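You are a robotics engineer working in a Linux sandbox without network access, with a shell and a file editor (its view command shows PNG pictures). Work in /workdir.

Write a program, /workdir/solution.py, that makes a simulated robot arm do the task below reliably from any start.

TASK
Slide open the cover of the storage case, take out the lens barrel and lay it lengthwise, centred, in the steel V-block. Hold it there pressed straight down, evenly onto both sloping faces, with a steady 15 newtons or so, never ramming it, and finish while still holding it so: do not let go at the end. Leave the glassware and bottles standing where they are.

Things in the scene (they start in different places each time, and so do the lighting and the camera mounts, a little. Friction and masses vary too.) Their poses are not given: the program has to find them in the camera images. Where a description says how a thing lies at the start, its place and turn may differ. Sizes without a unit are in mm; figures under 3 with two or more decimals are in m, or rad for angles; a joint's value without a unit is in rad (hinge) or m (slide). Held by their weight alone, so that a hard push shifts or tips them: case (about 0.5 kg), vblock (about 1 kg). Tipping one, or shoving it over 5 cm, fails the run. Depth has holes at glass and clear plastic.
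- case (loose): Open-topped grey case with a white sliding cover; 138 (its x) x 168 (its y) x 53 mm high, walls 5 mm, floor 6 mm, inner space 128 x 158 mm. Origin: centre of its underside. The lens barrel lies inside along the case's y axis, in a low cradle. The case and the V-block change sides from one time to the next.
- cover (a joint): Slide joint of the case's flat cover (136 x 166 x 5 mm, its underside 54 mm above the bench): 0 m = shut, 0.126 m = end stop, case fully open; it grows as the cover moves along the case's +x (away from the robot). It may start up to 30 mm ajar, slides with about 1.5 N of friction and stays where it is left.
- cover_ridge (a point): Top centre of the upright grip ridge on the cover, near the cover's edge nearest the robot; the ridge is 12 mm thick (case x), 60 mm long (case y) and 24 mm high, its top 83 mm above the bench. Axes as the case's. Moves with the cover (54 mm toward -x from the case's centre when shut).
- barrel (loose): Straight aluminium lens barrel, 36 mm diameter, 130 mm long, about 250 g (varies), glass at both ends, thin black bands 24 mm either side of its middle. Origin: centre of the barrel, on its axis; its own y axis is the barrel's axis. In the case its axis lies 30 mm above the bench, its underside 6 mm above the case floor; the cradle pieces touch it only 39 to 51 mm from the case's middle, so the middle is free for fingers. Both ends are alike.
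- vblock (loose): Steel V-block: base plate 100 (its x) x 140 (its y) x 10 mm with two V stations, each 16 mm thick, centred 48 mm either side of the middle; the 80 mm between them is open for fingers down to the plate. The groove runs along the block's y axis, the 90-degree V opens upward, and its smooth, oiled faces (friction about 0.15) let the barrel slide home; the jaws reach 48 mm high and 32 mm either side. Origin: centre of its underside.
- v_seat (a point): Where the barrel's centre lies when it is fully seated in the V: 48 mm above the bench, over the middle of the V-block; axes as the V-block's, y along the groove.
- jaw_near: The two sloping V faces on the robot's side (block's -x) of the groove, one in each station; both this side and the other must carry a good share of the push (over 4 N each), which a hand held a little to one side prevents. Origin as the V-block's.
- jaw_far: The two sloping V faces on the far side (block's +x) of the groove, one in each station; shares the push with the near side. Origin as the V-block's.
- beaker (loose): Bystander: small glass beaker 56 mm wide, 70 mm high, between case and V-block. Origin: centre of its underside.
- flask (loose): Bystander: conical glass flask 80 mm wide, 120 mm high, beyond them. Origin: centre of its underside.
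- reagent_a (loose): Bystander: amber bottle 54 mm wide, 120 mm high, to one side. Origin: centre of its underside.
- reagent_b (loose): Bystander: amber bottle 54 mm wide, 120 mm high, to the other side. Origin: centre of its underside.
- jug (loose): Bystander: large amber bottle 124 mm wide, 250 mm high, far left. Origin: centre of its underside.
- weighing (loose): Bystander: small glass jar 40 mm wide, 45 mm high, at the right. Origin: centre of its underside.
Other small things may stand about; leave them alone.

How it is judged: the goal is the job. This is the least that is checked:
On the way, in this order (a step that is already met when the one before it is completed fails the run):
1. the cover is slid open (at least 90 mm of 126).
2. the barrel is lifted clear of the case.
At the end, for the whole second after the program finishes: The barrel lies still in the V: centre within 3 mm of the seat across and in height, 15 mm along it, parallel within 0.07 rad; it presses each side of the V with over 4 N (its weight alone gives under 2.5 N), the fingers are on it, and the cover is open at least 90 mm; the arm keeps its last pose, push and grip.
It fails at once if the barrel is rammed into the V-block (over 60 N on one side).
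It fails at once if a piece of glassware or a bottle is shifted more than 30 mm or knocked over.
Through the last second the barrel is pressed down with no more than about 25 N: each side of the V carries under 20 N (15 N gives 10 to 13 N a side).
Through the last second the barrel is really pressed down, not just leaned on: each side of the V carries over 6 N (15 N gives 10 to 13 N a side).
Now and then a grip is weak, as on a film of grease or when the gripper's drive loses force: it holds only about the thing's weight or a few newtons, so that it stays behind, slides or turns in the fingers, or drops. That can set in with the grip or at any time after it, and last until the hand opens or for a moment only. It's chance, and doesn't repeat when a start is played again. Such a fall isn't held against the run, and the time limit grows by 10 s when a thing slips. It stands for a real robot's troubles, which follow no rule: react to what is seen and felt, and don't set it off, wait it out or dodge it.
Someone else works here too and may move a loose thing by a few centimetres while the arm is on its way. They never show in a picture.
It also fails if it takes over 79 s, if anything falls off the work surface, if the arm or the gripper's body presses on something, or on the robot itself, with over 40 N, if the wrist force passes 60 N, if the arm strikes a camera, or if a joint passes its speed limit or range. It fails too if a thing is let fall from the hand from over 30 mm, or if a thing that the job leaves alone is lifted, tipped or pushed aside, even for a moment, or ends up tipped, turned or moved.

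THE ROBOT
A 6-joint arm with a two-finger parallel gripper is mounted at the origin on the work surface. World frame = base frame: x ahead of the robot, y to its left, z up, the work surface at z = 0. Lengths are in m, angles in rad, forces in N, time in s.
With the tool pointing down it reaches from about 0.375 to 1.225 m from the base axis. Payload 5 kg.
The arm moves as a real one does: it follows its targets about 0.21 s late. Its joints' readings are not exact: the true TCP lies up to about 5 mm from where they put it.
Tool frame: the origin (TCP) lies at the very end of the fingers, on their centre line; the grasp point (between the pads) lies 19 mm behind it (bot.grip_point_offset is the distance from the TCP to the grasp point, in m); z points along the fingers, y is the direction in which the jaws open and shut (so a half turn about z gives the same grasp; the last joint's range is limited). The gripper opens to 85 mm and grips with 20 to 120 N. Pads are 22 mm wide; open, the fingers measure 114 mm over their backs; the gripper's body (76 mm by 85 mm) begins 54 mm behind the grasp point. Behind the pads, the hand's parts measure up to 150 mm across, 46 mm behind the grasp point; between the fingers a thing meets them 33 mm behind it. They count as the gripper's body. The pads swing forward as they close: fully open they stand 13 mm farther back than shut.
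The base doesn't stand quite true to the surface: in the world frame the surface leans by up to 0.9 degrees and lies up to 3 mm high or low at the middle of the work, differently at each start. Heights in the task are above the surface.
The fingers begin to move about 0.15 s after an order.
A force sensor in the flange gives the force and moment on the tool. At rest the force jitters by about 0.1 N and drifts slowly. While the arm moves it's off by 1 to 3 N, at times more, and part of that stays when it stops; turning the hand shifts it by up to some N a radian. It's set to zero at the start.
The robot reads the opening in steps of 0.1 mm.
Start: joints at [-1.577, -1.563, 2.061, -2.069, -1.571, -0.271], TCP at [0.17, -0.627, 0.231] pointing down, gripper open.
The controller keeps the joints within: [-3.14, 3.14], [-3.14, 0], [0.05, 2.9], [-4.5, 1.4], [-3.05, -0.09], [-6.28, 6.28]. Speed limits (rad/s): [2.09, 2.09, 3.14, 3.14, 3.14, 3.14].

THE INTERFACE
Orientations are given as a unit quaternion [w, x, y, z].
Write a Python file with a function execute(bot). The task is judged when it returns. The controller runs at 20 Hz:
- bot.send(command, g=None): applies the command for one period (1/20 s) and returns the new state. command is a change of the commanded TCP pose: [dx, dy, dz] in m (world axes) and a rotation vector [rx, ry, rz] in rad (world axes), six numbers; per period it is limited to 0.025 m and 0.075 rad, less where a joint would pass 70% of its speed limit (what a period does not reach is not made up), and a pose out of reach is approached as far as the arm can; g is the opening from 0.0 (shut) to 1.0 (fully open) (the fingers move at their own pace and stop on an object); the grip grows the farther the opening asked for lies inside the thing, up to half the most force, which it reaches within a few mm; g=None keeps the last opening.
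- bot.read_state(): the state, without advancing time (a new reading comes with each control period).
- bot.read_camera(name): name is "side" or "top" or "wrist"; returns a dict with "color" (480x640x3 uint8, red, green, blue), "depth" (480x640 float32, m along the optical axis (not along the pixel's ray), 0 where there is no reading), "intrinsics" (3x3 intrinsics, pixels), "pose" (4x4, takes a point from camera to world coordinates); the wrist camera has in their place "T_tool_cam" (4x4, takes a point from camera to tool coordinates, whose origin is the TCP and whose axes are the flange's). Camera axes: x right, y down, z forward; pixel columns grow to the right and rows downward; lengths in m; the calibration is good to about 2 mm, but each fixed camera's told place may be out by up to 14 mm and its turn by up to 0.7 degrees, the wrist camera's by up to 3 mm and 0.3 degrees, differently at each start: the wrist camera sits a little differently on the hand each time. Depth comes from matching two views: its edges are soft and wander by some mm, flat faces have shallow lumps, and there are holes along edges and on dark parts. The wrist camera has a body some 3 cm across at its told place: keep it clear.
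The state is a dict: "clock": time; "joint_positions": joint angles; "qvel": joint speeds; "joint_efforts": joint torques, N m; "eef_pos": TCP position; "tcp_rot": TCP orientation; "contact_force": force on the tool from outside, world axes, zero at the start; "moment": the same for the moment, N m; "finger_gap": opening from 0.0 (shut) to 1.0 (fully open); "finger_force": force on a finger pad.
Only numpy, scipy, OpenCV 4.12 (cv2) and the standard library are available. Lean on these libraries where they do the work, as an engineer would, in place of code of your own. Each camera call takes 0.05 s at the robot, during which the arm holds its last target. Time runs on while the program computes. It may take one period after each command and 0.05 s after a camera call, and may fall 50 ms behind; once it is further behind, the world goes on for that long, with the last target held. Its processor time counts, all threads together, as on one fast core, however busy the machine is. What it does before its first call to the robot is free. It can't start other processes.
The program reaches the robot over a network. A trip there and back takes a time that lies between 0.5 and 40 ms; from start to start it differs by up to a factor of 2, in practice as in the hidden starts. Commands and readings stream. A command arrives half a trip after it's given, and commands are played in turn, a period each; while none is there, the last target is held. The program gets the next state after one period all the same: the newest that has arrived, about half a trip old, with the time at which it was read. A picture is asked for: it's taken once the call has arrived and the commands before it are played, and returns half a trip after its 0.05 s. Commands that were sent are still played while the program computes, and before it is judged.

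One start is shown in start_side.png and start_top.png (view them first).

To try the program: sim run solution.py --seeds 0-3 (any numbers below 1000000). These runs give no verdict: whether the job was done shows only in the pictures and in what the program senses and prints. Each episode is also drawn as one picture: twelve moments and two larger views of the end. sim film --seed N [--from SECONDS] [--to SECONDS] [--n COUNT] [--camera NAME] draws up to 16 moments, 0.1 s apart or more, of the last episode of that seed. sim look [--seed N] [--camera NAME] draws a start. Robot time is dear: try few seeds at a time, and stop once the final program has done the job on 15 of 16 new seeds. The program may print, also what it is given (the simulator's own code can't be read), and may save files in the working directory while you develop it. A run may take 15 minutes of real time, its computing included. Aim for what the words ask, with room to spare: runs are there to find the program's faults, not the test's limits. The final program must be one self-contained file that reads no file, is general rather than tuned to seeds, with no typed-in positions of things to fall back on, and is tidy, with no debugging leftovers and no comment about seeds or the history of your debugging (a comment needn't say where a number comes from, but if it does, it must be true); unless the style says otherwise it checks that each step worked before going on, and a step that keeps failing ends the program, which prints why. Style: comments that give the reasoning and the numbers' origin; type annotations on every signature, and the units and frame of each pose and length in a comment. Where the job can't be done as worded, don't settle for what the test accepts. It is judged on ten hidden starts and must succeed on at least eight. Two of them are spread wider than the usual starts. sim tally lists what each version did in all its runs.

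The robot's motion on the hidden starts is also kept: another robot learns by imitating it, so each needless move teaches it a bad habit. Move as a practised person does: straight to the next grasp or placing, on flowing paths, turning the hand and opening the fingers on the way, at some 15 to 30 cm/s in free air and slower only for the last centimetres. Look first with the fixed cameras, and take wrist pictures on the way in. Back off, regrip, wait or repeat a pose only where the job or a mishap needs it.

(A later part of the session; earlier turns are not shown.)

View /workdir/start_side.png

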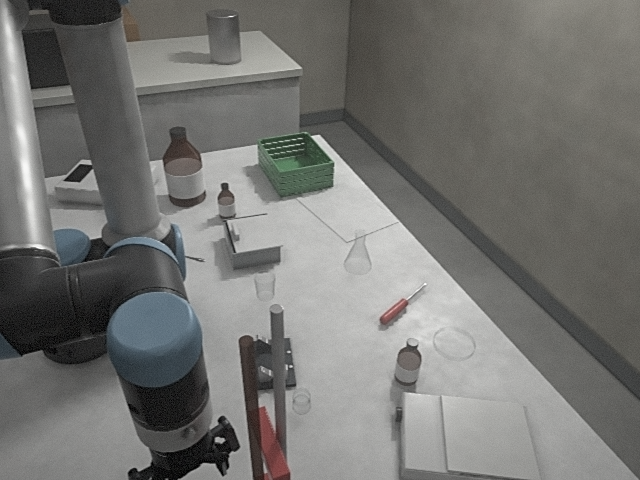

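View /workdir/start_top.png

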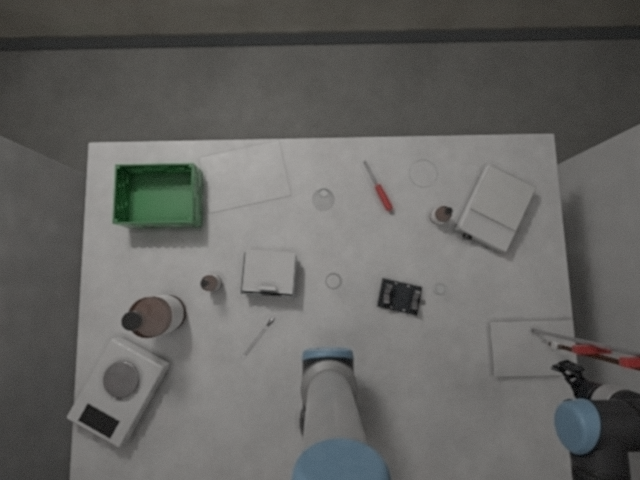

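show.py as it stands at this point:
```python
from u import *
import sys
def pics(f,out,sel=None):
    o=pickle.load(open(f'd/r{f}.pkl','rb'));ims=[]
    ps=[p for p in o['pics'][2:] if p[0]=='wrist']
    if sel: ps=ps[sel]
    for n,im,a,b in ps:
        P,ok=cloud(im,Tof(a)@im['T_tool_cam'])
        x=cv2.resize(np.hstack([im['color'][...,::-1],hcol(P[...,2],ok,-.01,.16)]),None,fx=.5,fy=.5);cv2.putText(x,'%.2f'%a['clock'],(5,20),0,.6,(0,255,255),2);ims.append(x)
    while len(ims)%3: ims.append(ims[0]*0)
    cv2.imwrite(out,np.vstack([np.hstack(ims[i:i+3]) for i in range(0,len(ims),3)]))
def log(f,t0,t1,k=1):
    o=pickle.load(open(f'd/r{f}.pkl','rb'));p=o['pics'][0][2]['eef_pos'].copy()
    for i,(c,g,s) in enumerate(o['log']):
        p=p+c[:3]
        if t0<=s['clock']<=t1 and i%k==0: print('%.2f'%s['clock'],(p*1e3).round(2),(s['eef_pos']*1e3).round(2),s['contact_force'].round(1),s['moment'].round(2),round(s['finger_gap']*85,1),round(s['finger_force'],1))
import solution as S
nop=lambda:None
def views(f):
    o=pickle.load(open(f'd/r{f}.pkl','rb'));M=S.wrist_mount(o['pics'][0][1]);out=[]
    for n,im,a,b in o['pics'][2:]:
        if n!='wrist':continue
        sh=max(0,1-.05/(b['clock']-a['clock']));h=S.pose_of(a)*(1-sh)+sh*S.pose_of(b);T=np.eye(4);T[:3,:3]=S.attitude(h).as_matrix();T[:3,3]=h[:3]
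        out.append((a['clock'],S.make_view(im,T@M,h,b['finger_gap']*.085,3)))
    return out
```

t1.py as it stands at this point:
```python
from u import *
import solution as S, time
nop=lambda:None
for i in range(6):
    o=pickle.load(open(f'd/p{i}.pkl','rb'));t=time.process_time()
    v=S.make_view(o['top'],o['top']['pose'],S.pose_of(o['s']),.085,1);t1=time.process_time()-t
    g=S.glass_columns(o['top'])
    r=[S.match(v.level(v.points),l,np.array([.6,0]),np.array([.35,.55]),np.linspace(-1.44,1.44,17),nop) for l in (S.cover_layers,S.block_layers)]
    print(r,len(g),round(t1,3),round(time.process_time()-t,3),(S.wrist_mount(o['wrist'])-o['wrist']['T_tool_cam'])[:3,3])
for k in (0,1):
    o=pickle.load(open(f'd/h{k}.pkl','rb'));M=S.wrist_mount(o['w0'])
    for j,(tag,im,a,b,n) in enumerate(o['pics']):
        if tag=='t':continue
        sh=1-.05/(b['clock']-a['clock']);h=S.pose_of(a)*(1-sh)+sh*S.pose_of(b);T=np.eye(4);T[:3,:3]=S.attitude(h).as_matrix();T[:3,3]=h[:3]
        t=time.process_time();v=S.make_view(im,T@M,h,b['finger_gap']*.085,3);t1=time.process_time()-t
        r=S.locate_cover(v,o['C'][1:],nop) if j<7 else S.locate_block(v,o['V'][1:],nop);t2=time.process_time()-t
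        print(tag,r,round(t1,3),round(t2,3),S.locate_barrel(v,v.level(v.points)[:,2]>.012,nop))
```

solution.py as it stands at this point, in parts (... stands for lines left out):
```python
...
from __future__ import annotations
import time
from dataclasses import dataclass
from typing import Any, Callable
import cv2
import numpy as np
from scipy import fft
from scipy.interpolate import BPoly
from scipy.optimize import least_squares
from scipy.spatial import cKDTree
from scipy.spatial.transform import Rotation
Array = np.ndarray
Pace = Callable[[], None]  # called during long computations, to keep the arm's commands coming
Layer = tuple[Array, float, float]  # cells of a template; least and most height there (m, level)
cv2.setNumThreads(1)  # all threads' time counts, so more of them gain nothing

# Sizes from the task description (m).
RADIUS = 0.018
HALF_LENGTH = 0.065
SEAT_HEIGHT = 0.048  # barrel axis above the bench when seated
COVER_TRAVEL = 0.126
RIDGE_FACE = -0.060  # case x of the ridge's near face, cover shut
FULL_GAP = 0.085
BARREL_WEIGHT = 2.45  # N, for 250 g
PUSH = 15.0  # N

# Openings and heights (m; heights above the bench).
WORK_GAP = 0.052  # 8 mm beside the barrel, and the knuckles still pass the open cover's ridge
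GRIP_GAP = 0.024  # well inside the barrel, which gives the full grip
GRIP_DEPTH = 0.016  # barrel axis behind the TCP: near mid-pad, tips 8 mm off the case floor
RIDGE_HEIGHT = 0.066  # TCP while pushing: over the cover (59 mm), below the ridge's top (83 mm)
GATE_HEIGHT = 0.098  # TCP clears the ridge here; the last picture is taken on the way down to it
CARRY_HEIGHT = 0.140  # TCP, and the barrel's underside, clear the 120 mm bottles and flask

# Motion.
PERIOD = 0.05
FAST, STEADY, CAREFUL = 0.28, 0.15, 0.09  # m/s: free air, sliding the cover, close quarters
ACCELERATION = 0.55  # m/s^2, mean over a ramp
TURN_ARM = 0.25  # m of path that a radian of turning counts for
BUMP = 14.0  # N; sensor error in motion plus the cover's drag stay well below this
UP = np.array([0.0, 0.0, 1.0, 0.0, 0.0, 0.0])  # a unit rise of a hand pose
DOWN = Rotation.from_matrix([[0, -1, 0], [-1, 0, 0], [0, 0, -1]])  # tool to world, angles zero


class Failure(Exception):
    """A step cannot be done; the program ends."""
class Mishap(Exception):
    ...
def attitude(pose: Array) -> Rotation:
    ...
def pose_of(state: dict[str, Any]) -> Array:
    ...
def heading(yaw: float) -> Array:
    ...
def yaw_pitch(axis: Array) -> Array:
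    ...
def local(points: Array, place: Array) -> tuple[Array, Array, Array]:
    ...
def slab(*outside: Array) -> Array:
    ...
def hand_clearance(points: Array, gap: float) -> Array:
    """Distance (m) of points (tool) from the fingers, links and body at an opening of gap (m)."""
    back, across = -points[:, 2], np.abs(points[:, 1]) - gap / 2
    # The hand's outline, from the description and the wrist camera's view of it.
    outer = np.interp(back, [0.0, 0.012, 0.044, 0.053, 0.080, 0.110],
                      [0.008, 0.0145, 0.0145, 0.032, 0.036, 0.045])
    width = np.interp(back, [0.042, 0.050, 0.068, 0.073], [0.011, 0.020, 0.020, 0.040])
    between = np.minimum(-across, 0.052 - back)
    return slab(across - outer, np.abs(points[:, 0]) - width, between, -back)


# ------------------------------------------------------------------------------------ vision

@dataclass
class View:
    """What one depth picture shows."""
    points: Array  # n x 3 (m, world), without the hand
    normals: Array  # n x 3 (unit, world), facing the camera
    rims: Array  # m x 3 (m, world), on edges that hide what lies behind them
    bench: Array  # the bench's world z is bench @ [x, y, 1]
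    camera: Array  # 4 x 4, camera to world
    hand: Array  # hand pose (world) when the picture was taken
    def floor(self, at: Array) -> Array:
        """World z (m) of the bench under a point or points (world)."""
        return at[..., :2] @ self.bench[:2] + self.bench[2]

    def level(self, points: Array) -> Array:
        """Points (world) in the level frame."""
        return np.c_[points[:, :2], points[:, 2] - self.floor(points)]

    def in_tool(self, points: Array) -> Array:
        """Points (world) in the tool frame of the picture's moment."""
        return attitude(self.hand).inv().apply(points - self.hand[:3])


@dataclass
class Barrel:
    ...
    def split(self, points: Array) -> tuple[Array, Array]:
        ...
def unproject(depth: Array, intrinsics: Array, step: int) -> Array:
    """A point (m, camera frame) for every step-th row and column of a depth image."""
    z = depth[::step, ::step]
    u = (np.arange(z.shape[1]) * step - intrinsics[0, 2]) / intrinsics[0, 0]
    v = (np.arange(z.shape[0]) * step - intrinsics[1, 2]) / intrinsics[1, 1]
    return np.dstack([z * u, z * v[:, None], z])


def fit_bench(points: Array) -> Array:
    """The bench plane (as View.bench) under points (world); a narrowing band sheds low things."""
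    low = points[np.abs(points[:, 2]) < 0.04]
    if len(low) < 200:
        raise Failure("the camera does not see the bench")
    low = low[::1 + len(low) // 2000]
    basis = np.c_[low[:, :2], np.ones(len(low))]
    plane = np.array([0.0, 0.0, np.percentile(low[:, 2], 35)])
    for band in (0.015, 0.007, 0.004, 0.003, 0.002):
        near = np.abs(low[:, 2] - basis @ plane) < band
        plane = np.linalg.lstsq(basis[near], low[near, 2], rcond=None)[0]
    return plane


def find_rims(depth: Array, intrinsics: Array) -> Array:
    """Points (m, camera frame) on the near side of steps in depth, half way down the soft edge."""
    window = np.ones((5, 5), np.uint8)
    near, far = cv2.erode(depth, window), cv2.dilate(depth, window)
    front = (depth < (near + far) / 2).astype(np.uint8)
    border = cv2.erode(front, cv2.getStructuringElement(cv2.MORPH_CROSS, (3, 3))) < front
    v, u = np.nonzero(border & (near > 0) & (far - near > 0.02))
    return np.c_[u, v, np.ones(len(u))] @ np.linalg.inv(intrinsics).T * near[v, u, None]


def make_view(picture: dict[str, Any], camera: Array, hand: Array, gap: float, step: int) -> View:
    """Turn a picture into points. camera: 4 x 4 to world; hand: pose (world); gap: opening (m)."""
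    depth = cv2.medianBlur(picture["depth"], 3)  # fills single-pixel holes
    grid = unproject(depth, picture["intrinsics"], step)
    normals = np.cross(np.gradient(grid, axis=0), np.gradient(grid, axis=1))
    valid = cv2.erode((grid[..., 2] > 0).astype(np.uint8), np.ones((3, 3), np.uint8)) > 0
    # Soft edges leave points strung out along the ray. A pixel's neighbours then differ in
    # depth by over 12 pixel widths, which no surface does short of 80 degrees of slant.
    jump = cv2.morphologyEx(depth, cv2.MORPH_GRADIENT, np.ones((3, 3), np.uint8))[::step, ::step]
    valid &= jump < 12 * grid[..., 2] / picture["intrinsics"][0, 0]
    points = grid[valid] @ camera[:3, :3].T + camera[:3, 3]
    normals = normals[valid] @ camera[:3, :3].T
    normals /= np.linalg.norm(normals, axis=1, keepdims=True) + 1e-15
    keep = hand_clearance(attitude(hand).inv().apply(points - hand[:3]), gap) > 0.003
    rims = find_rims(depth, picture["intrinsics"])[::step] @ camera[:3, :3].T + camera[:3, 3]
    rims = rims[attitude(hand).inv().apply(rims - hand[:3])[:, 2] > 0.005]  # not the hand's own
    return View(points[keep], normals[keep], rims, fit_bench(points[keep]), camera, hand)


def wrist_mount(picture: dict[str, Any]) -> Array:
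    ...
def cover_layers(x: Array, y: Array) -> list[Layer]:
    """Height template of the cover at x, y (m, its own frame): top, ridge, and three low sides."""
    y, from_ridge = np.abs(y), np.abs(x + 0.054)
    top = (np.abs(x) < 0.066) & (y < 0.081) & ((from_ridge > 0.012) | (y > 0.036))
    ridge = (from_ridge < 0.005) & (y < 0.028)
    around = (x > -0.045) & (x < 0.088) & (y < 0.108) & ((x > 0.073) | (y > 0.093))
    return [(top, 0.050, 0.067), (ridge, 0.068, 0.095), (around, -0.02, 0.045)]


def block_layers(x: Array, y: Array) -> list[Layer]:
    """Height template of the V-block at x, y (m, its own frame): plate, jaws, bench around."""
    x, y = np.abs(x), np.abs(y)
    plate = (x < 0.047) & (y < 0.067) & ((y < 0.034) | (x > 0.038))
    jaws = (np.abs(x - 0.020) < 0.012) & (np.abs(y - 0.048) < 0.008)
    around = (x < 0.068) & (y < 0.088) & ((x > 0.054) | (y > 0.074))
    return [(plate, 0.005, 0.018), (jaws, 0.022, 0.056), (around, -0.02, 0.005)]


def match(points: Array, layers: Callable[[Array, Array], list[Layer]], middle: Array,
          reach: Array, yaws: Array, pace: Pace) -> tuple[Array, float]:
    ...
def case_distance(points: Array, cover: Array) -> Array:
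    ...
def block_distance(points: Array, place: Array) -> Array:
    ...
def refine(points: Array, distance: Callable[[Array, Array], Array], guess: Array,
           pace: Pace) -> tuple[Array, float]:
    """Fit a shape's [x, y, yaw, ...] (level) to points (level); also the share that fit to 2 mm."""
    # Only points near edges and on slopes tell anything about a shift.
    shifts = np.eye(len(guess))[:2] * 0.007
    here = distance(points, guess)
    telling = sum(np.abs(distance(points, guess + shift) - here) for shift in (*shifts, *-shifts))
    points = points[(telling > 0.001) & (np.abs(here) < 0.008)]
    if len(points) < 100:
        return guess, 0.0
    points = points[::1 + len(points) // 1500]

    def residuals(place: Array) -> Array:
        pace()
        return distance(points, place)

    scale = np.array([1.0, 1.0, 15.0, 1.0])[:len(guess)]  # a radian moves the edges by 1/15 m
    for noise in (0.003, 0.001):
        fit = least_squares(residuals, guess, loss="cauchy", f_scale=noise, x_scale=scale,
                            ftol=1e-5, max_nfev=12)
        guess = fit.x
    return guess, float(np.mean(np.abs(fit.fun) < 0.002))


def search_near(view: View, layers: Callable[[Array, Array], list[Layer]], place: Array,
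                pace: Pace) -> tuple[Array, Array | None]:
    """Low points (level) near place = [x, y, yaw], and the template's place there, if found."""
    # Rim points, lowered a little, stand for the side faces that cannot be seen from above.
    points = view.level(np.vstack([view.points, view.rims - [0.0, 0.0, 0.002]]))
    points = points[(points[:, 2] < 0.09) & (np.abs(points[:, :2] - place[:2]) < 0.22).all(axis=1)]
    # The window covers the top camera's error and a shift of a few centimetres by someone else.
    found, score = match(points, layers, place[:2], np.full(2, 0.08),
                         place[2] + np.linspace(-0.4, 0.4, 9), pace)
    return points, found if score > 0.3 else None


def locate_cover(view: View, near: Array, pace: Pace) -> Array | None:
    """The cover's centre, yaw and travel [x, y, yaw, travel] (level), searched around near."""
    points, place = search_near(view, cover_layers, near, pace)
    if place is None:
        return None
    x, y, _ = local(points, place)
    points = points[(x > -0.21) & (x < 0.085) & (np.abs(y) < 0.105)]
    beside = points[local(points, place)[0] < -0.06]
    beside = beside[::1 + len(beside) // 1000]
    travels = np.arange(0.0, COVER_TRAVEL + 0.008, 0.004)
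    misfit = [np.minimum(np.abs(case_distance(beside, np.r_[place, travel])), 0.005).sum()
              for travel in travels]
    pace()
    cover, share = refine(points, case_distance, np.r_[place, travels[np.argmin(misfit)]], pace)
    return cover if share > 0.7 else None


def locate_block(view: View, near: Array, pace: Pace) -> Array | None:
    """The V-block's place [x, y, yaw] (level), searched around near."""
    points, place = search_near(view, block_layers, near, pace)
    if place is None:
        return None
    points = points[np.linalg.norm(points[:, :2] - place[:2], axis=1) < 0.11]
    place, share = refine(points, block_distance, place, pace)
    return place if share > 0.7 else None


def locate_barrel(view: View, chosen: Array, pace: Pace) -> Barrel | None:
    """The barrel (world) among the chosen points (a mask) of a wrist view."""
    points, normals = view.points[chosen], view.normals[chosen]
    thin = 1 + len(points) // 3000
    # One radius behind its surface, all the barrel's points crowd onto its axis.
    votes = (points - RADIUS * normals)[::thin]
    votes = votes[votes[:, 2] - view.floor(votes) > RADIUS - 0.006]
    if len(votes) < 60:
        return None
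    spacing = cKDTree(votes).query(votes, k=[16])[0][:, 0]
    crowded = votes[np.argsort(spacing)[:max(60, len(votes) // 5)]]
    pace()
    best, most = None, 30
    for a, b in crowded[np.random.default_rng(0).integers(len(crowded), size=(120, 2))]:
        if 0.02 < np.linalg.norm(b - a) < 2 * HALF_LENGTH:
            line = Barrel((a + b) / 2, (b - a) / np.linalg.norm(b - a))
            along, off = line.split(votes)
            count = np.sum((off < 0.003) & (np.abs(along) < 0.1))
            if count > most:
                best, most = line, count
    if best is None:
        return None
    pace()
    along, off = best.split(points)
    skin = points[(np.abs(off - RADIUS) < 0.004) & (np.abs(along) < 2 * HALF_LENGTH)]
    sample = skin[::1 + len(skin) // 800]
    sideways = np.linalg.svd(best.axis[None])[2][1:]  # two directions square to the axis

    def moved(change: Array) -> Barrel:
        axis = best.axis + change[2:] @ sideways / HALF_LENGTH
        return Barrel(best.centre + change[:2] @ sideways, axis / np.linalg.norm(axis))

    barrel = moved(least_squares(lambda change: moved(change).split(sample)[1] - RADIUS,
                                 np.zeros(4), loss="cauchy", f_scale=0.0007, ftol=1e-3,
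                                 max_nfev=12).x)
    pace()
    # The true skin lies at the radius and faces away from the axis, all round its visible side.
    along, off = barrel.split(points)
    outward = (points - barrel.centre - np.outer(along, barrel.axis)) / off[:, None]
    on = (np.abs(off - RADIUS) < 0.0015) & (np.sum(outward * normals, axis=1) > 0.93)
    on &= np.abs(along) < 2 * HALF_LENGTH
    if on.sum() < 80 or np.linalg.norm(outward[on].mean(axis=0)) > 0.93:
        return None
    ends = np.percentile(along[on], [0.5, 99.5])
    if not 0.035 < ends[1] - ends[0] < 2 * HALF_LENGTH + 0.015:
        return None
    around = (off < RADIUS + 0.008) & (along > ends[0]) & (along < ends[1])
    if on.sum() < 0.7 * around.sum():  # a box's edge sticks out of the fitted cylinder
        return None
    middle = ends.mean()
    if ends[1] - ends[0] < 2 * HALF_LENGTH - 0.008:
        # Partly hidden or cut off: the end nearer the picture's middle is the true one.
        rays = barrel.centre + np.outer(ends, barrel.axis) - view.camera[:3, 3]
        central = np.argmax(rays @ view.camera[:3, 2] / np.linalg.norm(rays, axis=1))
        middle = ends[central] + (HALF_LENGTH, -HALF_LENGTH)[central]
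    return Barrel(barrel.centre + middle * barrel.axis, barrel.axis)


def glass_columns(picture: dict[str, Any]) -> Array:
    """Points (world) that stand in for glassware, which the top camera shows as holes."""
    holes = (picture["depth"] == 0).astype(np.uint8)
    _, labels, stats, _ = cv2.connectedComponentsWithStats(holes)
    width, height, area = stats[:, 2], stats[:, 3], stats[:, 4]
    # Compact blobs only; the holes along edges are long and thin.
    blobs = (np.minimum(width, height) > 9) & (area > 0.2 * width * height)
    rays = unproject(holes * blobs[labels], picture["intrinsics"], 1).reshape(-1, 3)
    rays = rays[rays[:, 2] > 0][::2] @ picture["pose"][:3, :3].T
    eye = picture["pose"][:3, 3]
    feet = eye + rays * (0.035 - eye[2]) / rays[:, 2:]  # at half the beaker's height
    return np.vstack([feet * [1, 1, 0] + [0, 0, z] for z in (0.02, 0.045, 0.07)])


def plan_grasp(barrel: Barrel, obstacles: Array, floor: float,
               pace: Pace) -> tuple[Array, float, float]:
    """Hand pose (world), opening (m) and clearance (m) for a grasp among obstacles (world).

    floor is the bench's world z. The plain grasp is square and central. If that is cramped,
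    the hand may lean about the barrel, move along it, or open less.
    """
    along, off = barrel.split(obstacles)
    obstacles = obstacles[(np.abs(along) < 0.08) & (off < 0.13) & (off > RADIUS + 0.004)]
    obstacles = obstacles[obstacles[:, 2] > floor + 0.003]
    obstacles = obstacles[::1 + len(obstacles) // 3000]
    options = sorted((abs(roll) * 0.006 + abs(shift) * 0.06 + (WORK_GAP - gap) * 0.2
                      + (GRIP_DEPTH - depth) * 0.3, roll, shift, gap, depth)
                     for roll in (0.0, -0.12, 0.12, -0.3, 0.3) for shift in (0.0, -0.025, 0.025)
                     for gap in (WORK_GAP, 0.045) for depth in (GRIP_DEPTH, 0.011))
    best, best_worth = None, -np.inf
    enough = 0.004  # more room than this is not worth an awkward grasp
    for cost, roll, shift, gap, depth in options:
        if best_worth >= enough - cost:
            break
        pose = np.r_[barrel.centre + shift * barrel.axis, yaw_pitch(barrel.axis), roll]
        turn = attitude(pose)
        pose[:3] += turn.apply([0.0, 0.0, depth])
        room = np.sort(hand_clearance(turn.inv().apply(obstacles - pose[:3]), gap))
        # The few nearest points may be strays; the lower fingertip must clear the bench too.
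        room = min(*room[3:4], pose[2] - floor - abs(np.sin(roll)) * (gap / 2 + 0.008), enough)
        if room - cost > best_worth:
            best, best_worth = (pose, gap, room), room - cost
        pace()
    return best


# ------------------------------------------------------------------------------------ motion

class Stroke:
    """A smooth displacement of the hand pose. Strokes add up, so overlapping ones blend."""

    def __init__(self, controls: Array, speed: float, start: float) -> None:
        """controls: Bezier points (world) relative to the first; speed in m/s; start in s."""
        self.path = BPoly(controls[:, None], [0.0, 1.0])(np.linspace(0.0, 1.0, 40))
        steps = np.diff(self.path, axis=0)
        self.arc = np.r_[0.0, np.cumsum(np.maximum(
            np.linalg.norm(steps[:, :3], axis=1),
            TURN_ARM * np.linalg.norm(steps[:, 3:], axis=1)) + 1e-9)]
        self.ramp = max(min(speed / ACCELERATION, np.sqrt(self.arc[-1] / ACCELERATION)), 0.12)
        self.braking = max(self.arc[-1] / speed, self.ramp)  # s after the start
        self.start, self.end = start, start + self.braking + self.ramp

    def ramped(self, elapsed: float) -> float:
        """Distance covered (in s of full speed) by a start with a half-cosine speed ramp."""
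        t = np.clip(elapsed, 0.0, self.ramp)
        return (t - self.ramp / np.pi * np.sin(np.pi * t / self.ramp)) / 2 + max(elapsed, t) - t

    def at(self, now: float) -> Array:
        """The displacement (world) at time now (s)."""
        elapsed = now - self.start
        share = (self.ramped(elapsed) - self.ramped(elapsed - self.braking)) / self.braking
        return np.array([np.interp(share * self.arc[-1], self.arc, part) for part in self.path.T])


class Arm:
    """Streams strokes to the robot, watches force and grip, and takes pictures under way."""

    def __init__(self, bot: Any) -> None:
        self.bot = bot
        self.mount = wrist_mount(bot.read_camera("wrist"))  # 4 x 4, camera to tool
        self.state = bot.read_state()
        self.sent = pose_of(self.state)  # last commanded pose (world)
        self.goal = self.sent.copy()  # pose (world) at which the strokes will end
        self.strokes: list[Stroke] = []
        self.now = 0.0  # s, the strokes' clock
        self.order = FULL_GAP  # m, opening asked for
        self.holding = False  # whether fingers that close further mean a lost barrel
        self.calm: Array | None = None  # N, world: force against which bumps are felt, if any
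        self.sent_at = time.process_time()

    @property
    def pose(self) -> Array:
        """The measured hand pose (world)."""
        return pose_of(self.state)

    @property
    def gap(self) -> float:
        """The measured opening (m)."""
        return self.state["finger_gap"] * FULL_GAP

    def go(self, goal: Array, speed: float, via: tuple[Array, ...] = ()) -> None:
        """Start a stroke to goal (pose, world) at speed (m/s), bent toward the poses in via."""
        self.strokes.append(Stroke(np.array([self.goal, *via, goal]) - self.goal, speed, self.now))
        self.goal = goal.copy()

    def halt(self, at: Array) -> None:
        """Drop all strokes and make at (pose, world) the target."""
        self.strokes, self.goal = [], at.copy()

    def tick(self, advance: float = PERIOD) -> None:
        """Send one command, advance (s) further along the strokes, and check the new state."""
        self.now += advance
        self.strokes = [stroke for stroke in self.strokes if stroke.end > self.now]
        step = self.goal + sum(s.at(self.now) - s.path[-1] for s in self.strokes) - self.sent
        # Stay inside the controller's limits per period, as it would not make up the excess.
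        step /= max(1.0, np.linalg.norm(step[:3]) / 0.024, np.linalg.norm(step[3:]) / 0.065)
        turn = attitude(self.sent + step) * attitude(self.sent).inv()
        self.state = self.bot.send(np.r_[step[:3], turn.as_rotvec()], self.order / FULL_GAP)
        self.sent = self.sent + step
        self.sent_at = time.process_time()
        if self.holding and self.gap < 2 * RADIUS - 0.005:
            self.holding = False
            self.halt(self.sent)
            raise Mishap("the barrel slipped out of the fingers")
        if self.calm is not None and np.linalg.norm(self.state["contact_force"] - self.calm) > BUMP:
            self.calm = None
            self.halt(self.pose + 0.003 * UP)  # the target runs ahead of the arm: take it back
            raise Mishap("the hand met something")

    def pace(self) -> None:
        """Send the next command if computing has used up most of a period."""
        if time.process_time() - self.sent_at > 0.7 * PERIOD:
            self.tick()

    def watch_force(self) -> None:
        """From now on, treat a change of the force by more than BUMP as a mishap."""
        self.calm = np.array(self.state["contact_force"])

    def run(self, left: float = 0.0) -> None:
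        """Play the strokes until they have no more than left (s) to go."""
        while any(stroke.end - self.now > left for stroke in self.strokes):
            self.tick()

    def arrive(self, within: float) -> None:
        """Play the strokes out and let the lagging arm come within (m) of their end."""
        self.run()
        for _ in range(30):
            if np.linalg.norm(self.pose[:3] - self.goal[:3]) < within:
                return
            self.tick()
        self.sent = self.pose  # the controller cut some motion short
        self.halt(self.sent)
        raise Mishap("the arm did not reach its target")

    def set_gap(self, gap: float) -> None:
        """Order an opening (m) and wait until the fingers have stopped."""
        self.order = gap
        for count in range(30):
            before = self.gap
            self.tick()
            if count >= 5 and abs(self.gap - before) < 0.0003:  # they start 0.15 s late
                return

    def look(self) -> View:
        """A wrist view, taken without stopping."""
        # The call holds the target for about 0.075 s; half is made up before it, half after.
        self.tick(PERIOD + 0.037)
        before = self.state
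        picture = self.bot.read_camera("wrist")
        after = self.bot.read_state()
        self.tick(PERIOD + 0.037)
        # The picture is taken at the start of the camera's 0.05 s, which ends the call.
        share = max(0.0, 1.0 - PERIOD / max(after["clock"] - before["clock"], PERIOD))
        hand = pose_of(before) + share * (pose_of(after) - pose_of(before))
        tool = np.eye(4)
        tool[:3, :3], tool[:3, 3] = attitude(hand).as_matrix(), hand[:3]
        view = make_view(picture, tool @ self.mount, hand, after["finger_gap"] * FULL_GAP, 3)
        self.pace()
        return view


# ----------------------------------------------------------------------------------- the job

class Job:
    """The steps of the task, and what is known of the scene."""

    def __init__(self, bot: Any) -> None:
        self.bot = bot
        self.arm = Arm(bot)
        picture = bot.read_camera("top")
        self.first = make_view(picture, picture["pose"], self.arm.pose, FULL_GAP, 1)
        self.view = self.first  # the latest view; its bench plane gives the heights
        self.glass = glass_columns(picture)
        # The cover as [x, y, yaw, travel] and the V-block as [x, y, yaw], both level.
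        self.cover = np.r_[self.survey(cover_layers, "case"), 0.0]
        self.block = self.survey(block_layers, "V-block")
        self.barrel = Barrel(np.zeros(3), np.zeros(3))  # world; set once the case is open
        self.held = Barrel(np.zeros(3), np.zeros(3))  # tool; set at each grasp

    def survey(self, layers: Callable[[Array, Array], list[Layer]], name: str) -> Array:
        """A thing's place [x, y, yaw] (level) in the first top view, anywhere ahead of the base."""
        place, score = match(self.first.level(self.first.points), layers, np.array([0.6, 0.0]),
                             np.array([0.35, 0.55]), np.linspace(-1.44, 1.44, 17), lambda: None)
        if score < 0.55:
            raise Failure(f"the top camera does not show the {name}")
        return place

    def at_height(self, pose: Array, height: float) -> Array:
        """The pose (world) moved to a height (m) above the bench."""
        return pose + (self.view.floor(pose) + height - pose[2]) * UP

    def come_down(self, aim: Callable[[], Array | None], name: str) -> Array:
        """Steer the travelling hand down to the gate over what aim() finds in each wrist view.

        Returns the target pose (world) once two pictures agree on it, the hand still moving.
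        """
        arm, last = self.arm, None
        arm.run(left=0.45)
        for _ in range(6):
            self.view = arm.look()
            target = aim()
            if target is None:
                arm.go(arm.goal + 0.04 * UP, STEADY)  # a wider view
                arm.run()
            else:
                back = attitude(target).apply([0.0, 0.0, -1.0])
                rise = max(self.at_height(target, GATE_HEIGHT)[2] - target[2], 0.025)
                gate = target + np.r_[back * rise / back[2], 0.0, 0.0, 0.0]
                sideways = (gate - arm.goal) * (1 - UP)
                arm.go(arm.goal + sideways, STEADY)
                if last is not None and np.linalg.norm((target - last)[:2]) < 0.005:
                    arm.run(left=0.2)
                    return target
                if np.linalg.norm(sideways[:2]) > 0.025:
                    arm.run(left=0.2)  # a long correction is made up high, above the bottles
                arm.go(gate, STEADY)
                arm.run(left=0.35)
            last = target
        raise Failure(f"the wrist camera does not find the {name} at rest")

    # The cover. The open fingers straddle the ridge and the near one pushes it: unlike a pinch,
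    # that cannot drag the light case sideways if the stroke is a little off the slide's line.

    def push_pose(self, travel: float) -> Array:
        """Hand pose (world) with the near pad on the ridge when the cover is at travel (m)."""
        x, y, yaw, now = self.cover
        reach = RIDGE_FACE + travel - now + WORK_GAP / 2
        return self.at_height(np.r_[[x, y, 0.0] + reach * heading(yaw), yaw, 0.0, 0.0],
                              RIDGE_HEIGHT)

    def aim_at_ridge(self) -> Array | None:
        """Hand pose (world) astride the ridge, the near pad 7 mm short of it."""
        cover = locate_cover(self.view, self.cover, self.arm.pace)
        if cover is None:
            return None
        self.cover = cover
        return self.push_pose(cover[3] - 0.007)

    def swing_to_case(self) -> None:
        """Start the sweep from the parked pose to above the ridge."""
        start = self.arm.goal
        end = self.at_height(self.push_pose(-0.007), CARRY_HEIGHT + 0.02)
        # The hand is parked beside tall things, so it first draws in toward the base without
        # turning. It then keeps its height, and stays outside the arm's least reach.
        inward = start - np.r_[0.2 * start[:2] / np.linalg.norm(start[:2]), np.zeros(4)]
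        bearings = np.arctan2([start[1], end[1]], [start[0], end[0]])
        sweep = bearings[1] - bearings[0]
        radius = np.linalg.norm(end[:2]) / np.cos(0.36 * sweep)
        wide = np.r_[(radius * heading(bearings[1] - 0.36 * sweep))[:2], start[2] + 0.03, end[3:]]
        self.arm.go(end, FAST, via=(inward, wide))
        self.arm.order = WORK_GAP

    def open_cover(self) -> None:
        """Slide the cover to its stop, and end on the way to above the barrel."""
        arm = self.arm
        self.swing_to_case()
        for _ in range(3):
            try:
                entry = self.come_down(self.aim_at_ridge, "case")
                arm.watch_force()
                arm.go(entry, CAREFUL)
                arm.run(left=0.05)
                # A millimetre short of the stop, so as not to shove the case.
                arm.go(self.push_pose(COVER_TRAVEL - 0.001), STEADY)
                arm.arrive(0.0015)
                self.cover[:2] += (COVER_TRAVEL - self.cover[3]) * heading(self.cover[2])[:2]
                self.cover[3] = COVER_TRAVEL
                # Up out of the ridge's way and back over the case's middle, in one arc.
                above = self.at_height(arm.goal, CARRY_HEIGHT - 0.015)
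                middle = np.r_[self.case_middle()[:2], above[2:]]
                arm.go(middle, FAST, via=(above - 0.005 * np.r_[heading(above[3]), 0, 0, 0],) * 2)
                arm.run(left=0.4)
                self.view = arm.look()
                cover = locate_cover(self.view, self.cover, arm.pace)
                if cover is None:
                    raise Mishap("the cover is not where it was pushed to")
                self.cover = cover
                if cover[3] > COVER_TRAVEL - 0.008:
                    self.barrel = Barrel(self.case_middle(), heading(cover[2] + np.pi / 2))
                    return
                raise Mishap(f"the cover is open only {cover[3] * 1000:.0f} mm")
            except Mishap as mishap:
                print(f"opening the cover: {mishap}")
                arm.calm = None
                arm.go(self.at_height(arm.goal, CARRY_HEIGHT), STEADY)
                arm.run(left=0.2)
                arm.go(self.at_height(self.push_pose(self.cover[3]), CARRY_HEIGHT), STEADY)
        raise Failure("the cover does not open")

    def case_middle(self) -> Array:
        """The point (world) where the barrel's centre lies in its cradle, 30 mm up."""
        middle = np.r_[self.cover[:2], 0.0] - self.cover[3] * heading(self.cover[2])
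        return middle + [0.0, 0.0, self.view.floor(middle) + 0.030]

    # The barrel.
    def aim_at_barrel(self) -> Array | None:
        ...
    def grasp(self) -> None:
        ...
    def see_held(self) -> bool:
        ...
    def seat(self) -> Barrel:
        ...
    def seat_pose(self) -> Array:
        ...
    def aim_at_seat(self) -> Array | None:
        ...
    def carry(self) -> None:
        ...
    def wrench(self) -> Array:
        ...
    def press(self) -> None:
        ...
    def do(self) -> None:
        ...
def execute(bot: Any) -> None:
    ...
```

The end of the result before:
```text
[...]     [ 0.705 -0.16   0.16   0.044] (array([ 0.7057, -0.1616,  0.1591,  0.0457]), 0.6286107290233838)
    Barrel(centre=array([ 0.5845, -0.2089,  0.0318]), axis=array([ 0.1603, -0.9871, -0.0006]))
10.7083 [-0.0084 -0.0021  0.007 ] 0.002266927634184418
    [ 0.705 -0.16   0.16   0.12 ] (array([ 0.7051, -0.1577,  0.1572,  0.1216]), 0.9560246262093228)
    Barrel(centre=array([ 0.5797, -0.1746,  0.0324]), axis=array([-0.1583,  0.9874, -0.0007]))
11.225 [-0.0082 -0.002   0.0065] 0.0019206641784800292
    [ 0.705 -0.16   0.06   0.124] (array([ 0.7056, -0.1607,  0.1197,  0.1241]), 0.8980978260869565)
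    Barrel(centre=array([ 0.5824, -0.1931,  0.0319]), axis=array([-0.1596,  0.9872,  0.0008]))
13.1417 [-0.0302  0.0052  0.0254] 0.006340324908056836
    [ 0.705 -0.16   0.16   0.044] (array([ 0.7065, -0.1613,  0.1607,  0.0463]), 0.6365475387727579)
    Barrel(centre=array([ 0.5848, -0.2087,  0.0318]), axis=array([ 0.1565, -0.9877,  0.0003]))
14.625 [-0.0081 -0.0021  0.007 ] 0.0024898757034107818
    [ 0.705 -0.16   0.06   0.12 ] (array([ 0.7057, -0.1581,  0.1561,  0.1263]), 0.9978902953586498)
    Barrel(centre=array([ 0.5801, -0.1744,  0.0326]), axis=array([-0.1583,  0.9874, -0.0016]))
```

```bash
cd /workdir; cat > ed.py <<'E'
s=open('solution.py').read()
def rep(a,b,c=1):
    global s
    assert s.count(a)==c,(a,s.count(a)); s=s.replace(a,b)
def between(a,b,new):
    global s
    assert s.count(a)==1,a
    i=s.index(a);j=s.index(b,i);s=s[:i]+new+s[j:]
def save(): open('solution.py','w').write(s)
E
python3 - <<'E'
from ed import *
between('def fit_bench','def find_rims','''def fit_bench(points: Array, band: float) -> Array:
    """The bench plane (as View.bench) under points (world) whose noise lies within band (m)."""
    low = points[np.abs(points[:, 2]) < 0.04]
    if len(low) < 200:
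        raise Failure("the camera does not see the bench")
    low = low[::1 + len(low) // 1200]
    basis = np.c_[low[:, :2], np.ones(len(low))]
    triples = np.random.default_rng(0).integers(len(low), size=(120, 3))
    planes = (np.linalg.pinv(basis[triples]) @ low[triples, 2:])[..., 0]
    over = low[:, 2] - planes @ basis.T
    # The case's floor or the block's plate may fill the picture, but nothing lies under the bench.
    plane = planes[np.argmax((np.abs(over) < band).sum(axis=1) - 5 * (over < -2 * band).sum(axis=1))]
    for _ in range(3):
        near = np.abs(low[:, 2] - basis @ plane) < 1.5 * band
        plane = np.linalg.lstsq(basis[near], low[near, 2], rcond=None)[0]
    return plane


''')
rep('''    return View(points[keep], normals[keep], rims, fit_bench(points[keep]), camera, hand)''',
'''    bench = fit_bench(points[keep], 0.003 * camera[2, 3])  # depth noise grows with distance
    return View(points[keep], normals[keep], rims, bench, depth, picture["intrinsics"], camera, hand)''')
rep('''    camera: Array  # 4 x 4, camera to world
''','''    depth: Array  # the depth image (m)
    intrinsics: Array  # 3 x 3 (pixels)
    camera: Array  # 4 x 4, camera to world
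''')
rep('''    def in_tool(''','''    def hides(self, points: Array) -> bool:
        """Whether any of the points (world) is outside the picture or behind something."""
        u, v, z = self.intrinsics @ ((points - self.camera[:3, 3]) @ self.camera[:3, :3]).T
        u, v = np.round(u / z).astype(int), np.round(v / z).astype(int)
        if min(u.min(), v.min()) < 0 or (np.c_[v, u] >= self.depth.shape).any():
            return True
        return bool(((self.depth[v, u] > 0) & (self.depth[v, u] < z - 0.006)).any())

    def in_tool(''')
between('''    middle = ends.mean()
''','def glass_columns','''    # Where the skin stops in plain sight the barrel ends; elsewhere it may go on unseen.
    crest = barrel.centre + RADIUS * outward[on].mean(axis=0)
    beyond = np.arange(0.002, 0.011, 0.002)
    plain = np.array([not view.hides(crest + np.outer(end + sign * beyond, barrel.axis))
                      for end, sign in zip(ends, (-1, 1))])
    middles = ends + [HALF_LENGTH, -HALF_LENGTH]
    if plain.all() and abs(middles[0] - middles[1]) > 0.025:
        return None
    middle = middles[plain].mean() if plain.any() else ends.mean()
    return Barrel(barrel.centre + middle * barrel.axis, barrel.axis)


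''')
between('''    # Only points near edges''','def search_near','''    shifts = np.eye(len(guess))[:2] * 0.007
    scale = np.array([1.0, 1.0, 15.0, 1.0])[:len(guess)]  # a radian moves the edges by 1/15 m

    def residuals(place: Array, sample: Array) -> Array:
        pace()
        return distance(sample, place)

    for noise in (0.004, 0.002, 0.001):
        # Only points near edges and on slopes tell anything about a shift.
        here = distance(points, guess)
        telling = sum(np.abs(distance(points, guess + shift) - here)
                      for shift in (*shifts, *-shifts))
        sample = points[(telling > 0.001) & (np.abs(here) < 0.008)]
        if len(sample) < 100:
            return guess, 0.0
        fit = least_squares(residuals, guess, args=(sample[::1 + len(sample) // 1200],),
                            loss="cauchy", f_scale=noise, x_scale=scale, ftol=1e-5, max_nfev=8)
        guess = fit.x
    return guess, float(np.mean(np.abs(fit.fun) < 0.002))


''')
rep("np.linspace(-0.4, 0.4, 9)","np.linspace(-0.36, 0.36, 13)")
save()
E
python3 - <<'E'
from show import *
import time
r0=S.refine
def r(p,d,g,pace):
    o=r0(p,d,g,pace);print('   ',g,o);return o
S.refine=r
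for t,v in views(1258)[2:]:
    print(t,v.bench,v.floor(np.array([.6,-.17])));t=time.process_time();S.locate_cover(v,np.array([.7,-.16,.16]),nop);print('   ',time.process_time()-t,S.locate_barrel(v,v.level(v.points)[:,2]>.012,nop))
E
OMP_NUM_THREADS=1 python3 t1.py
```

```text
6.2417 [-0.0085 -0.0016  0.0066] 0.001798863296727648
    [ 0.695 -0.165  0.1    0.116] (array([ 0.6924, -0.1591,  0.1616,  0.1157]), 1.0)
    0.059689551000000396 Barrel(centre=array([ 0.5776, -0.1752,  0.0319]), axis=array([-0.1632,  0.9866, -0.0008]))
7.1583 [-0.0084 -0.0019  0.0071] 0.00232035572216064
    [ 0.695 -0.16   0.1    0.116] (array([ 0.6928, -0.1593,  0.1614,  0.1153]), 1.0)
    0.05115249699999991 Barrel(centre=array([ 0.5783, -0.1748,  0.0324]), axis=array([ 0.1609, -0.987 , -0.0005]))
7.675 [-0.008  -0.0021  0.0063] 0.001893549356141921
    [ 0.695 -0.16   0.1    0.116] (array([ 0.6928, -0.1591,  0.1616,  0.1156]), 1.0)
    0.06011206400000013 Barrel(centre=array([ 0.5776, -0.1719,  0.032 ]), axis=array([ 0.1643, -0.9864,  0.0003]))
9.7417 [-0.0085 -0.0016  0.0066] 0.0017717917876429543
    [ 0.705 -0.16   0.1    0.124] (array([ 0.7055, -0.1614,  0.1163,  0.1248]), 0.9155645981688708)
    0.06402011800000018 Barrel(centre=array([ 0.5786, -0.1727,  0.0319]), axis=array([-0.1604,  0.9871,  0.0009]))
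10.7083 [-0.0082 -0.002   0.0069] 0.0022650757563848203
    [ 0.705 -0.16   0.1    0.124] (array([ 0.7051, -0.1577,  0.1576,  0.1264]), 0.999104744852283)
    0.051159273000000116 Barrel(centre=array([ 0.5797, -0.1746,  0.0324]), axis=array([ 0.1591, -0.9873,  0.0006]))
11.225 [-0.008  -0.0017  0.0063] 0.0018488184396907963
    [ 0.705 -0.16   0.16   0.12 ] (array([ 0.7052, -0.1574,  0.1573,  0.1219]), 0.9784366576819407)
    0.048116301000000306 Barrel(centre=array([ 0.5789, -0.1713,  0.0319]), axis=array([-0.1598,  0.9871,  0.001 ]))
13.1417 [-0.0084 -0.0017  0.0065] 0.001752948998646784
    [ 0.71  -0.165  0.1    0.128] (array([ 0.7063, -0.1611,  0.1183,  0.1242]), 0.9189723320158103)
    0.09703568200000001 Barrel(centre=array([ 0.579 , -0.172 ,  0.0318]), axis=array([-0.1559,  0.9878, -0.0005]))
14.625 [-0.0082 -0.0022  0.007 ] 0.0024645391466127237
    [ 0.705 -0.16   0.1    0.124] (array([ 0.7058, -0.1581,  0.1559,  0.1263]), 1.0)
    0.05316074000000004 Barrel(centre=array([ 0.58  , -0.1744,  0.0326]), axis=array([-0.1591,  0.9873, -0.0012]))
[(array([ 0.525, -0.165,  0.36 ]), 0.949885904788971), (array([ 0.445,  0.23 , -0.36 ]), 0.9360964298248291)] 6312 0.625 0.781 [-0.0003  0.0003  0.    ]
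[(array([ 0.47 ,  0.205, -0.36 ]), 0.9350979328155518), (array([ 0.5 , -0.07,  0.18]), 0.9803791046142578)] 7275 0.397 0.564 [ 0.0011 -0.0005  0.    ]
[(array([ 0.585, -0.155,  0.18 ]), 0.9102456569671631), (array([0.565, 0.25 , 0.   ]), 0.9358440041542053)] 6213 0.197 0.42 [0.0011 0.0022 0.    ]
[(array([ 0.555,  0.14 , -0.36 ]), 0.9388779997825623), (array([ 0.445, -0.275, -0.36 ]), 0.9515676498413086)] 6759 0.136 0.286 [0.0021 0.0001 0.    ]
[(array([ 0.565, -0.275, -0.36 ]), 0.8672320246696472), (array([ 0.59,  0.22, -0.36]), 0.9902520775794983)] 6177 0.13 0.344 [-0.0019 -0.0002  0.    ]
[(array([ 0.59,  0.26, -0.36]), 0.8997126221656799), (array([ 0.485, -0.235, -0.18 ]), 0.8973759412765503)] 6417 0.128 0.288 [-0.001   0.0004  0.    ]
m [ 0.5928 -0.1757  0.1607  0.0243] 0.018 0.078 None
m [ 0.593  -0.1756  0.1586  0.0235] 0.033 0.121 None
c20 [ 0.5934 -0.1752  0.1591  0.024 ] 0.028 0.106 None
m [ 0.5934 -0.1752  0.1587  0.0241] 0.027 0.108 None
c12 [ 0.5931 -0.1752  0.1597  0.0239] 0.025 0.109 None
m [ 0.5933 -0.1751  0.1594  0.024 ] 0.026 0.102 None
m [ 0.5803  0.2285 -0.0799] 0.03 0.068 None
v17 [ 0.5798  0.2291 -0.0765] 0.029 0.076 None
v10 [ 0.5795  0.2289 -0.0785] 0.026 0.073 None
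m [ 0.4659  0.1962 -0.4028  0.0007] 0.029 0.11 None
m [ 0.4654  0.2    -0.3522  0.0016] 0.03 0.106 None
c20 [ 0.4645  0.1989 -0.3539  0.    ] 0.02 0.071 None
m [ 0.4646  0.199  -0.3545  0.0005] 0.019 0.069 None
c12 [ 0.4643  0.1988 -0.3603  0.0184] 0.019 0.077 None
m [ 0.4651  0.1996 -0.3535  0.0011] 0.018 0.074 None
m [ 0.4951 -0.0753  0.1794] 0.02 0.051 None
v17 [ 0.4948 -0.0746  0.1768] 0.019 0.051 None
v10 [ 0.4943 -0.0747  0.1792] 0.019 0.049 None
```

```bash
cd /workdir; python3 - <<'E'
from ed import *
between('''    """Height template of the cover''','def block_layers','''    """Height template of the cover at x, y (m, its own frame): top, ridge, and lower all round."""
    y, from_ridge = np.abs(y), np.abs(x + 0.054)
    top = (np.abs(x) < 0.069) & (y < 0.084) & ((from_ridge > 0.012) | (y > 0.036))
    ridge = (from_ridge < 0.006) & (y < 0.030)
    # The case's side walls and rails, 79 to 89 mm out, may or may not be there.
    around = (np.abs(x) < 0.085) & (y < 0.105) & ((np.abs(x) > 0.072) & (y < 0.076) | (y > 0.092))
    return [(top, 0.050, 0.067), (ridge, 0.068, 0.095), (around, -0.02, 0.050)]


''')
between('''    misfit = [np.minimum''','''    pace()
    cover, share''','''    # A shut case hides the bench beside it, so of travels that fit alike the least wins.
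    misfit = [np.mean(np.abs(case_distance(beside, np.r_[place, travel])) > 0.004) + travel
              for travel in travels]
''')
rep('''    cover, share = refine(points, case_distance, np.r_[place, travels[np.argmin(misfit)]], pace)
    return cover if share > 0.7 else None
''','''    return best_fit(points, case_distance, np.r_[place, travels[np.argmin(misfit)]], pace)
''')
rep('''    place, share = refine(points, block_distance, place, pace)
    return place if share > 0.7 else None
''','''    return best_fit(points, block_distance, place, pace)
''')
rep('''def search_near(''','''def best_fit(points: Array, distance: Callable[[Array, Array], Array], guess: Array,
             pace: Pace) -> Array | None:
    """As refine, but tries again from other yaws if the fit catches on the wrong edges."""
    best, best_share = None, 0.8
    for turn in (0.0, 0.06, -0.06):
        place, share = refine(points, distance, guess + turn * np.eye(len(guess))[2], pace)
        if share > best_share:
            best, best_share = place, share
        if share > 0.96:
            break
    return best


def search_near(''')
rep("    beside = beside[::1 + len(beside) // 1000]\n","    if len(beside) == 0:\n        return None\n    beside = beside[::1 + len(beside) // 1000]\n")

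# ---- cover by pinch and down-force
between("    # The cover. The open","    def aim_at_ridge",'''    # The cover. The case slides on the bench about as easily as the cover slides on the case,
    # so the hand pinches the ridge and bears down: the extra friction keeps the case in place.

    def ridge_pose(self, travel: float) -> Array:
        """Hand pose (world) on the ridge when the cover is at travel (m)."""
        x, y, yaw, now = self.cover
        ridge = [x, y, 0.0] + (RIDGE_X + travel - now) * heading(yaw)
        return self.at_height(np.r_[ridge, yaw, 0.0, 0.0], RIDGE_HEIGHT)

''')
rep('''astride the ridge, the near pad 7 mm short of it."""''','''astride the ridge."""''')
rep("self.push_pose(cover[3] - 0.007)","self.ridge_pose(cover[3])")
rep("self.push_pose(-0.007)","self.ridge_pose(0.0)")
rep("        self.arm.order = WORK_GAP\n","        self.arm.order = RIDGE_GAP\n")
rep("RIDGE_FACE = -0.060  # case x of the ridge's near face, cover shut","RIDGE_X = -0.054  # the ridge's centre line from the cover's centre")
rep("GRIP_GAP = 0.024","RIDGE_GAP = 0.032  # 10 mm either side of the ridge\nPINCH_GAP = 0.009  # 3 mm inside the ridge\nGRIP_GAP = 0.024")
rep("RIDGE_HEIGHT = 0.066  # TCP while pushing: over the cover (59 mm), below the ridge's top (83 mm)","RIDGE_HEIGHT = 0.065  # TCP on the ridge, which stands from 59 to 83 mm")
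rep("BUMP = 14.0","BEAR_DOWN = 10.0  # N; more than doubles the case's friction on the bench\nBUMP = 14.0")
between("    def open_cover(","    def case_middle",'''    def slide(self) -> None:
        """With the hand astride the ridge: pinch it, bear down, and slide the cover to its stop."""
        arm = self.arm
        arm.set_gap(PINCH_GAP)
        if abs(arm.gap - 0.012) > 0.004:
            raise Mishap(f"the fingers closed to {arm.gap * 1000:.0f} mm, not on the ridge")
        zero = arm.state["contact_force"][2] * 0 + arm.calm[2]
        arm.calm = None

        def bear_down() -> Array:
            error = arm.state["contact_force"][2] - zero - BEAR_DOWN
            return UP * PERIOD * np.clip(error * 0.00012, -0.004, 0.004)

        arm.servo = bear_down
        for _ in range(60):
            arm.tick()
            if arm.state["contact_force"][2] - zero > 0.6 * BEAR_DOWN:
                break
        start = self.ridge_pose(self.cover[3])
        # A millimetre short of the stop, so as not to shove the case.
        end = self.ridge_pose(COVER_TRAVEL - 0.001)
        arm.go(arm.goal + end - start, STEADY)
        arm.run(left=0.6)
        self.view = arm.look()
        cover = locate_cover(self.view, self.cover, arm.pace)
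        arm.arrive(0.0015)
        arm.servo = None
        self.cover[:2] += (COVER_TRAVEL - self.cover[3]) * heading(self.cover[2])[:2]
        self.cover[3] = COVER_TRAVEL

    def open_cover(self) -> None:
        """Slide the cover to its stop, and end on the way to above the barrel."""
        arm = self.arm
        self.swing_to_case()
        for _ in range(1):
            try:
                entry = self.come_down(self.aim_at_ridge, "case")
                arm.watch_force()
                arm.go(entry, CAREFUL)
                arm.arrive(0.003)
                self.slide()
                arm.order = WORK_GAP
                while arm.gap < 0.014:
                    arm.tick()
                # Up out of the ridge's way and back over the case's middle, in one arc.
                above = self.at_height(arm.goal, CARRY_HEIGHT - 0.015)
                arm.go(np.r_[self.case_middle()[:2], above[2:]], FAST, via=(above, above))
                arm.run(left=0.1)
                self.view = arm.look()
                cover = locate_cover(self.view, self.cover, arm.pace)
                if cover is None:
                    raise Mishap("the cover is not where it was pushed to")
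                self.cover = cover
                if cover[3] > COVER_TRAVEL - 0.008:
                    self.barrel = Barrel(self.case_middle(), heading(cover[2] + np.pi / 2))
                    return
                raise Mishap(f"the cover is open only {cover[3] * 1000:.0f} mm")
            except Mishap as mishap:
                print(f"opening the cover: {mishap}")
        raise Failure("the cover does not open")

''')
rep('''        self.sent_at = time.process_time()

    @property''','''        self.servo: Callable[[], Array] | None = None  # gives a nudge (pose, world) each period
        self.sent_at = time.process_time()

    @property''')
rep('''        self.now += advance
''','''        self.now += advance
        if self.servo is not None:
            self.goal = self.goal + self.servo()
''')
save()
E
OMP_NUM_THREADS=1 python3 t1.py; python3 - <<'E'
from show import *
for t,v in views(1258)[2:]: print(S.locate_cover(v,np.array([.7,-.16,.16]),nop))
E
cat solution.py tail.py > dev.py; sim run dev.py --seeds 0-1
```

```text
[(array([ 0.52, -0.16,  0.36]), 0.8775624632835388), (array([ 0.445,  0.23 , -0.36 ]), 0.9360964298248291)] 6312 0.434 0.614 [-0.0003  0.0003  0.    ]
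[(array([ 0.47 ,  0.205, -0.36 ]), 0.8632405996322632), (array([ 0.5 , -0.07,  0.18]), 0.9803791046142578)] 7275 0.32 0.502 [ 0.0011 -0.0005  0.    ]
[(array([ 0.585, -0.155,  0.18 ]), 0.8798601031303406), (array([0.565, 0.25 , 0.   ]), 0.9358440041542053)] 6213 0.149 0.364 [0.0011 0.0022 0.    ]
[(array([ 0.555,  0.14 , -0.36 ]), 0.8787208795547485), (array([ 0.445, -0.275, -0.36 ]), 0.9515676498413086)] 6759 0.158 0.293 [0.0021 0.0001 0.    ]
[(array([ 0.56 , -0.275, -0.36 ]), 0.8287012577056885), (array([ 0.59,  0.22, -0.36]), 0.9902520775794983)] 6177 0.121 0.268 [-0.0019 -0.0002  0.    ]
[(array([ 0.59,  0.26, -0.36]), 0.8561950922012329), (array([ 0.485, -0.235, -0.18 ]), 0.8973759412765503)] 6417 0.242 0.395 [-0.001   0.0004  0.    ]
m [ 0.5928 -0.1757  0.1607  0.0243] 0.023 0.093 None
m [ 0.5933 -0.1756  0.1583  0.0234] 0.024 0.098 None
c20 [ 0.5934 -0.1752  0.1593  0.024 ] 0.024 0.102 None
m [ 0.5934 -0.1753  0.159   0.0241] 0.024 0.087 None
c12 [ 0.5931 -0.1752  0.1597  0.0239] 0.021 0.099 None
m [ 0.5933 -0.1751  0.1593  0.024 ] 0.022 0.09 None
m [ 0.5803  0.2285 -0.0799] 0.024 0.056 None
v17 [ 0.5798  0.2291 -0.0765] 0.025 0.066 None
v10 [ 0.5795  0.2289 -0.0785] 0.023 0.063 None
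m [ 0.465   0.1994 -0.352   0.0006] 0.02 0.115 None
m [ 0.4655  0.2    -0.3546  0.0018] 0.021 0.064 None
c20 [ 0.4655  0.2014 -0.3504  0.0007] 0.018 0.063 None
m [ 0.4653  0.2013 -0.35    0.001 ] 0.021 0.072 None
c12 [ 0.4643  0.1985 -0.3556  0.0003] 0.018 0.074 None
m [ 0.4656  0.2008 -0.3516  0.0009] 0.018 0.07 None
m [ 0.4951 -0.0753  0.1794] 0.019 0.057 None
v17 [ 0.4948 -0.0746  0.1768] 0.018 0.045 None
v10 [ 0.4943 -0.0747  0.1792] 0.018 0.048 None
[ 0.6922 -0.1591  0.1619  0.1156]
[ 0.6928 -0.1593  0.1615  0.1153]
[ 0.6928 -0.1591  0.1608  0.1155]
[ 0.7049 -0.1575  0.1573  0.122 ]
[ 0.705  -0.1577  0.1577  0.1263]
[ 0.7051 -0.1574  0.1571  0.1268]
[ 0.7056 -0.1575  0.1558  0.122 ]
[ 0.7058 -0.1581  0.1557  0.1263]
seed 0: ran (11.34 s, 0.38 s of it while the program computed)
  peaks (forces smoothed over 0.04 s; joint_speed as a share of its limit): {'wrist_N': 9.01, 'joint_speed': 0.33}
  printed:
    4.19 locate_cover [ 0.4656  0.2005 -0.3488  0.0017]
    4.87 locate_cover [ 0.4653  0.2013 -0.3528  0.0008]
    6.95 locate_cover [ 0.5047  0.1868 -0.3522  0.0393]
    8.88 locate_cover [ 0.5812  0.1583 -0.3518  0.0586]
    opening the cover: the cover is open only 59 mm
    stopped: the cover does not open
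    END 8.8833
    d/r5232.pkl
seed 1: ran (24.63 s, 0.17 s of it while the program computed)
  peaks (forces smoothed over 0.04 s; joint_speed as a share of its limit): {'wrist_N': 15.83, 'joint_speed': 0.27}
  printed:
    2.92 locate_cover [ 0.593  -0.1759  0.1608  0.0235]
    3.58 locate_cover [ 0.5931 -0.1755  0.1592  0.024 ]
    5.65 locate_cover [ 0.6068 -0.1731  0.1607  0.0379]
    7.27 locate_cover [ 0.6932 -0.1596  0.1594  0.1244]
    7.27 open_cover -
    7.48 locate_barrel Barrel(centre=array([ 0.5698, -0.1766,  0.0327]), axis=array([ 0.16  , -0.9871,  0.0023]))
    7.53 plan_grasp (array([ 0.5698, -0.1766,  0.0167,  0.1607, -0.0023,  0.    ]), 0.052, 0.004)
    7.85 locate_barrel Barrel(centre=array([ 0.5697, -0.1765,  0.0326]), axis=array([-0.1606,  0.987 , -0.0015]))
    7.90 plan_grasp (array([ 0.5698, -0.1766,  0.0166,  0.1613, -0.0015,  0.    ]), 0.052, 0.004)
    9.30 grasp -
    11.77 locate_barrel Barrel(centre=array([0.5668, 0.1609, 0.1572]), axis=array([ 0.0335, -0.9994,  0.0004]))
       held True Barrel(centre=array([-0.002 , -0.0003, -0.0156]), axis=array([1.    , 0.0009, 0.0018]))
    11.82 locate_block -
    12.58 locate_barrel Barrel(centre=array([0.5654, 0.2518, 0.1904]), axis=array([-0.0003, -1.    ,  0.0014]))
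       held True Barrel(centre=array([-0.0019, -0.0003, -0.0156]), axis=array([1.    , 0.0004, 0.001 ]))
    12.68 locate_block [ 0.5799  0.229  -0.0781]
    13.65 locate_barrel Barrel(centre=array([0.5798, 0.2291, 0.1637]), axis=array([-0.0783, -0.9969, -0.0035]))
       held True Barrel(centre=array([-0.0019, -0.0003, -0.0156]), axis=array([1.    , 0.0016, 0.0016]))
    13.75 locate_block [ 0.5794  0.229  -0.0747]
    14.95 carry -
    22.20 press -
    END 22.2
    d/r1258.pkl
seed 0 drawn, picture: /workdir/pics/film_12_0.png
seed 1 drawn, picture: /workdir/pics/film_12_1.png
2 run
```

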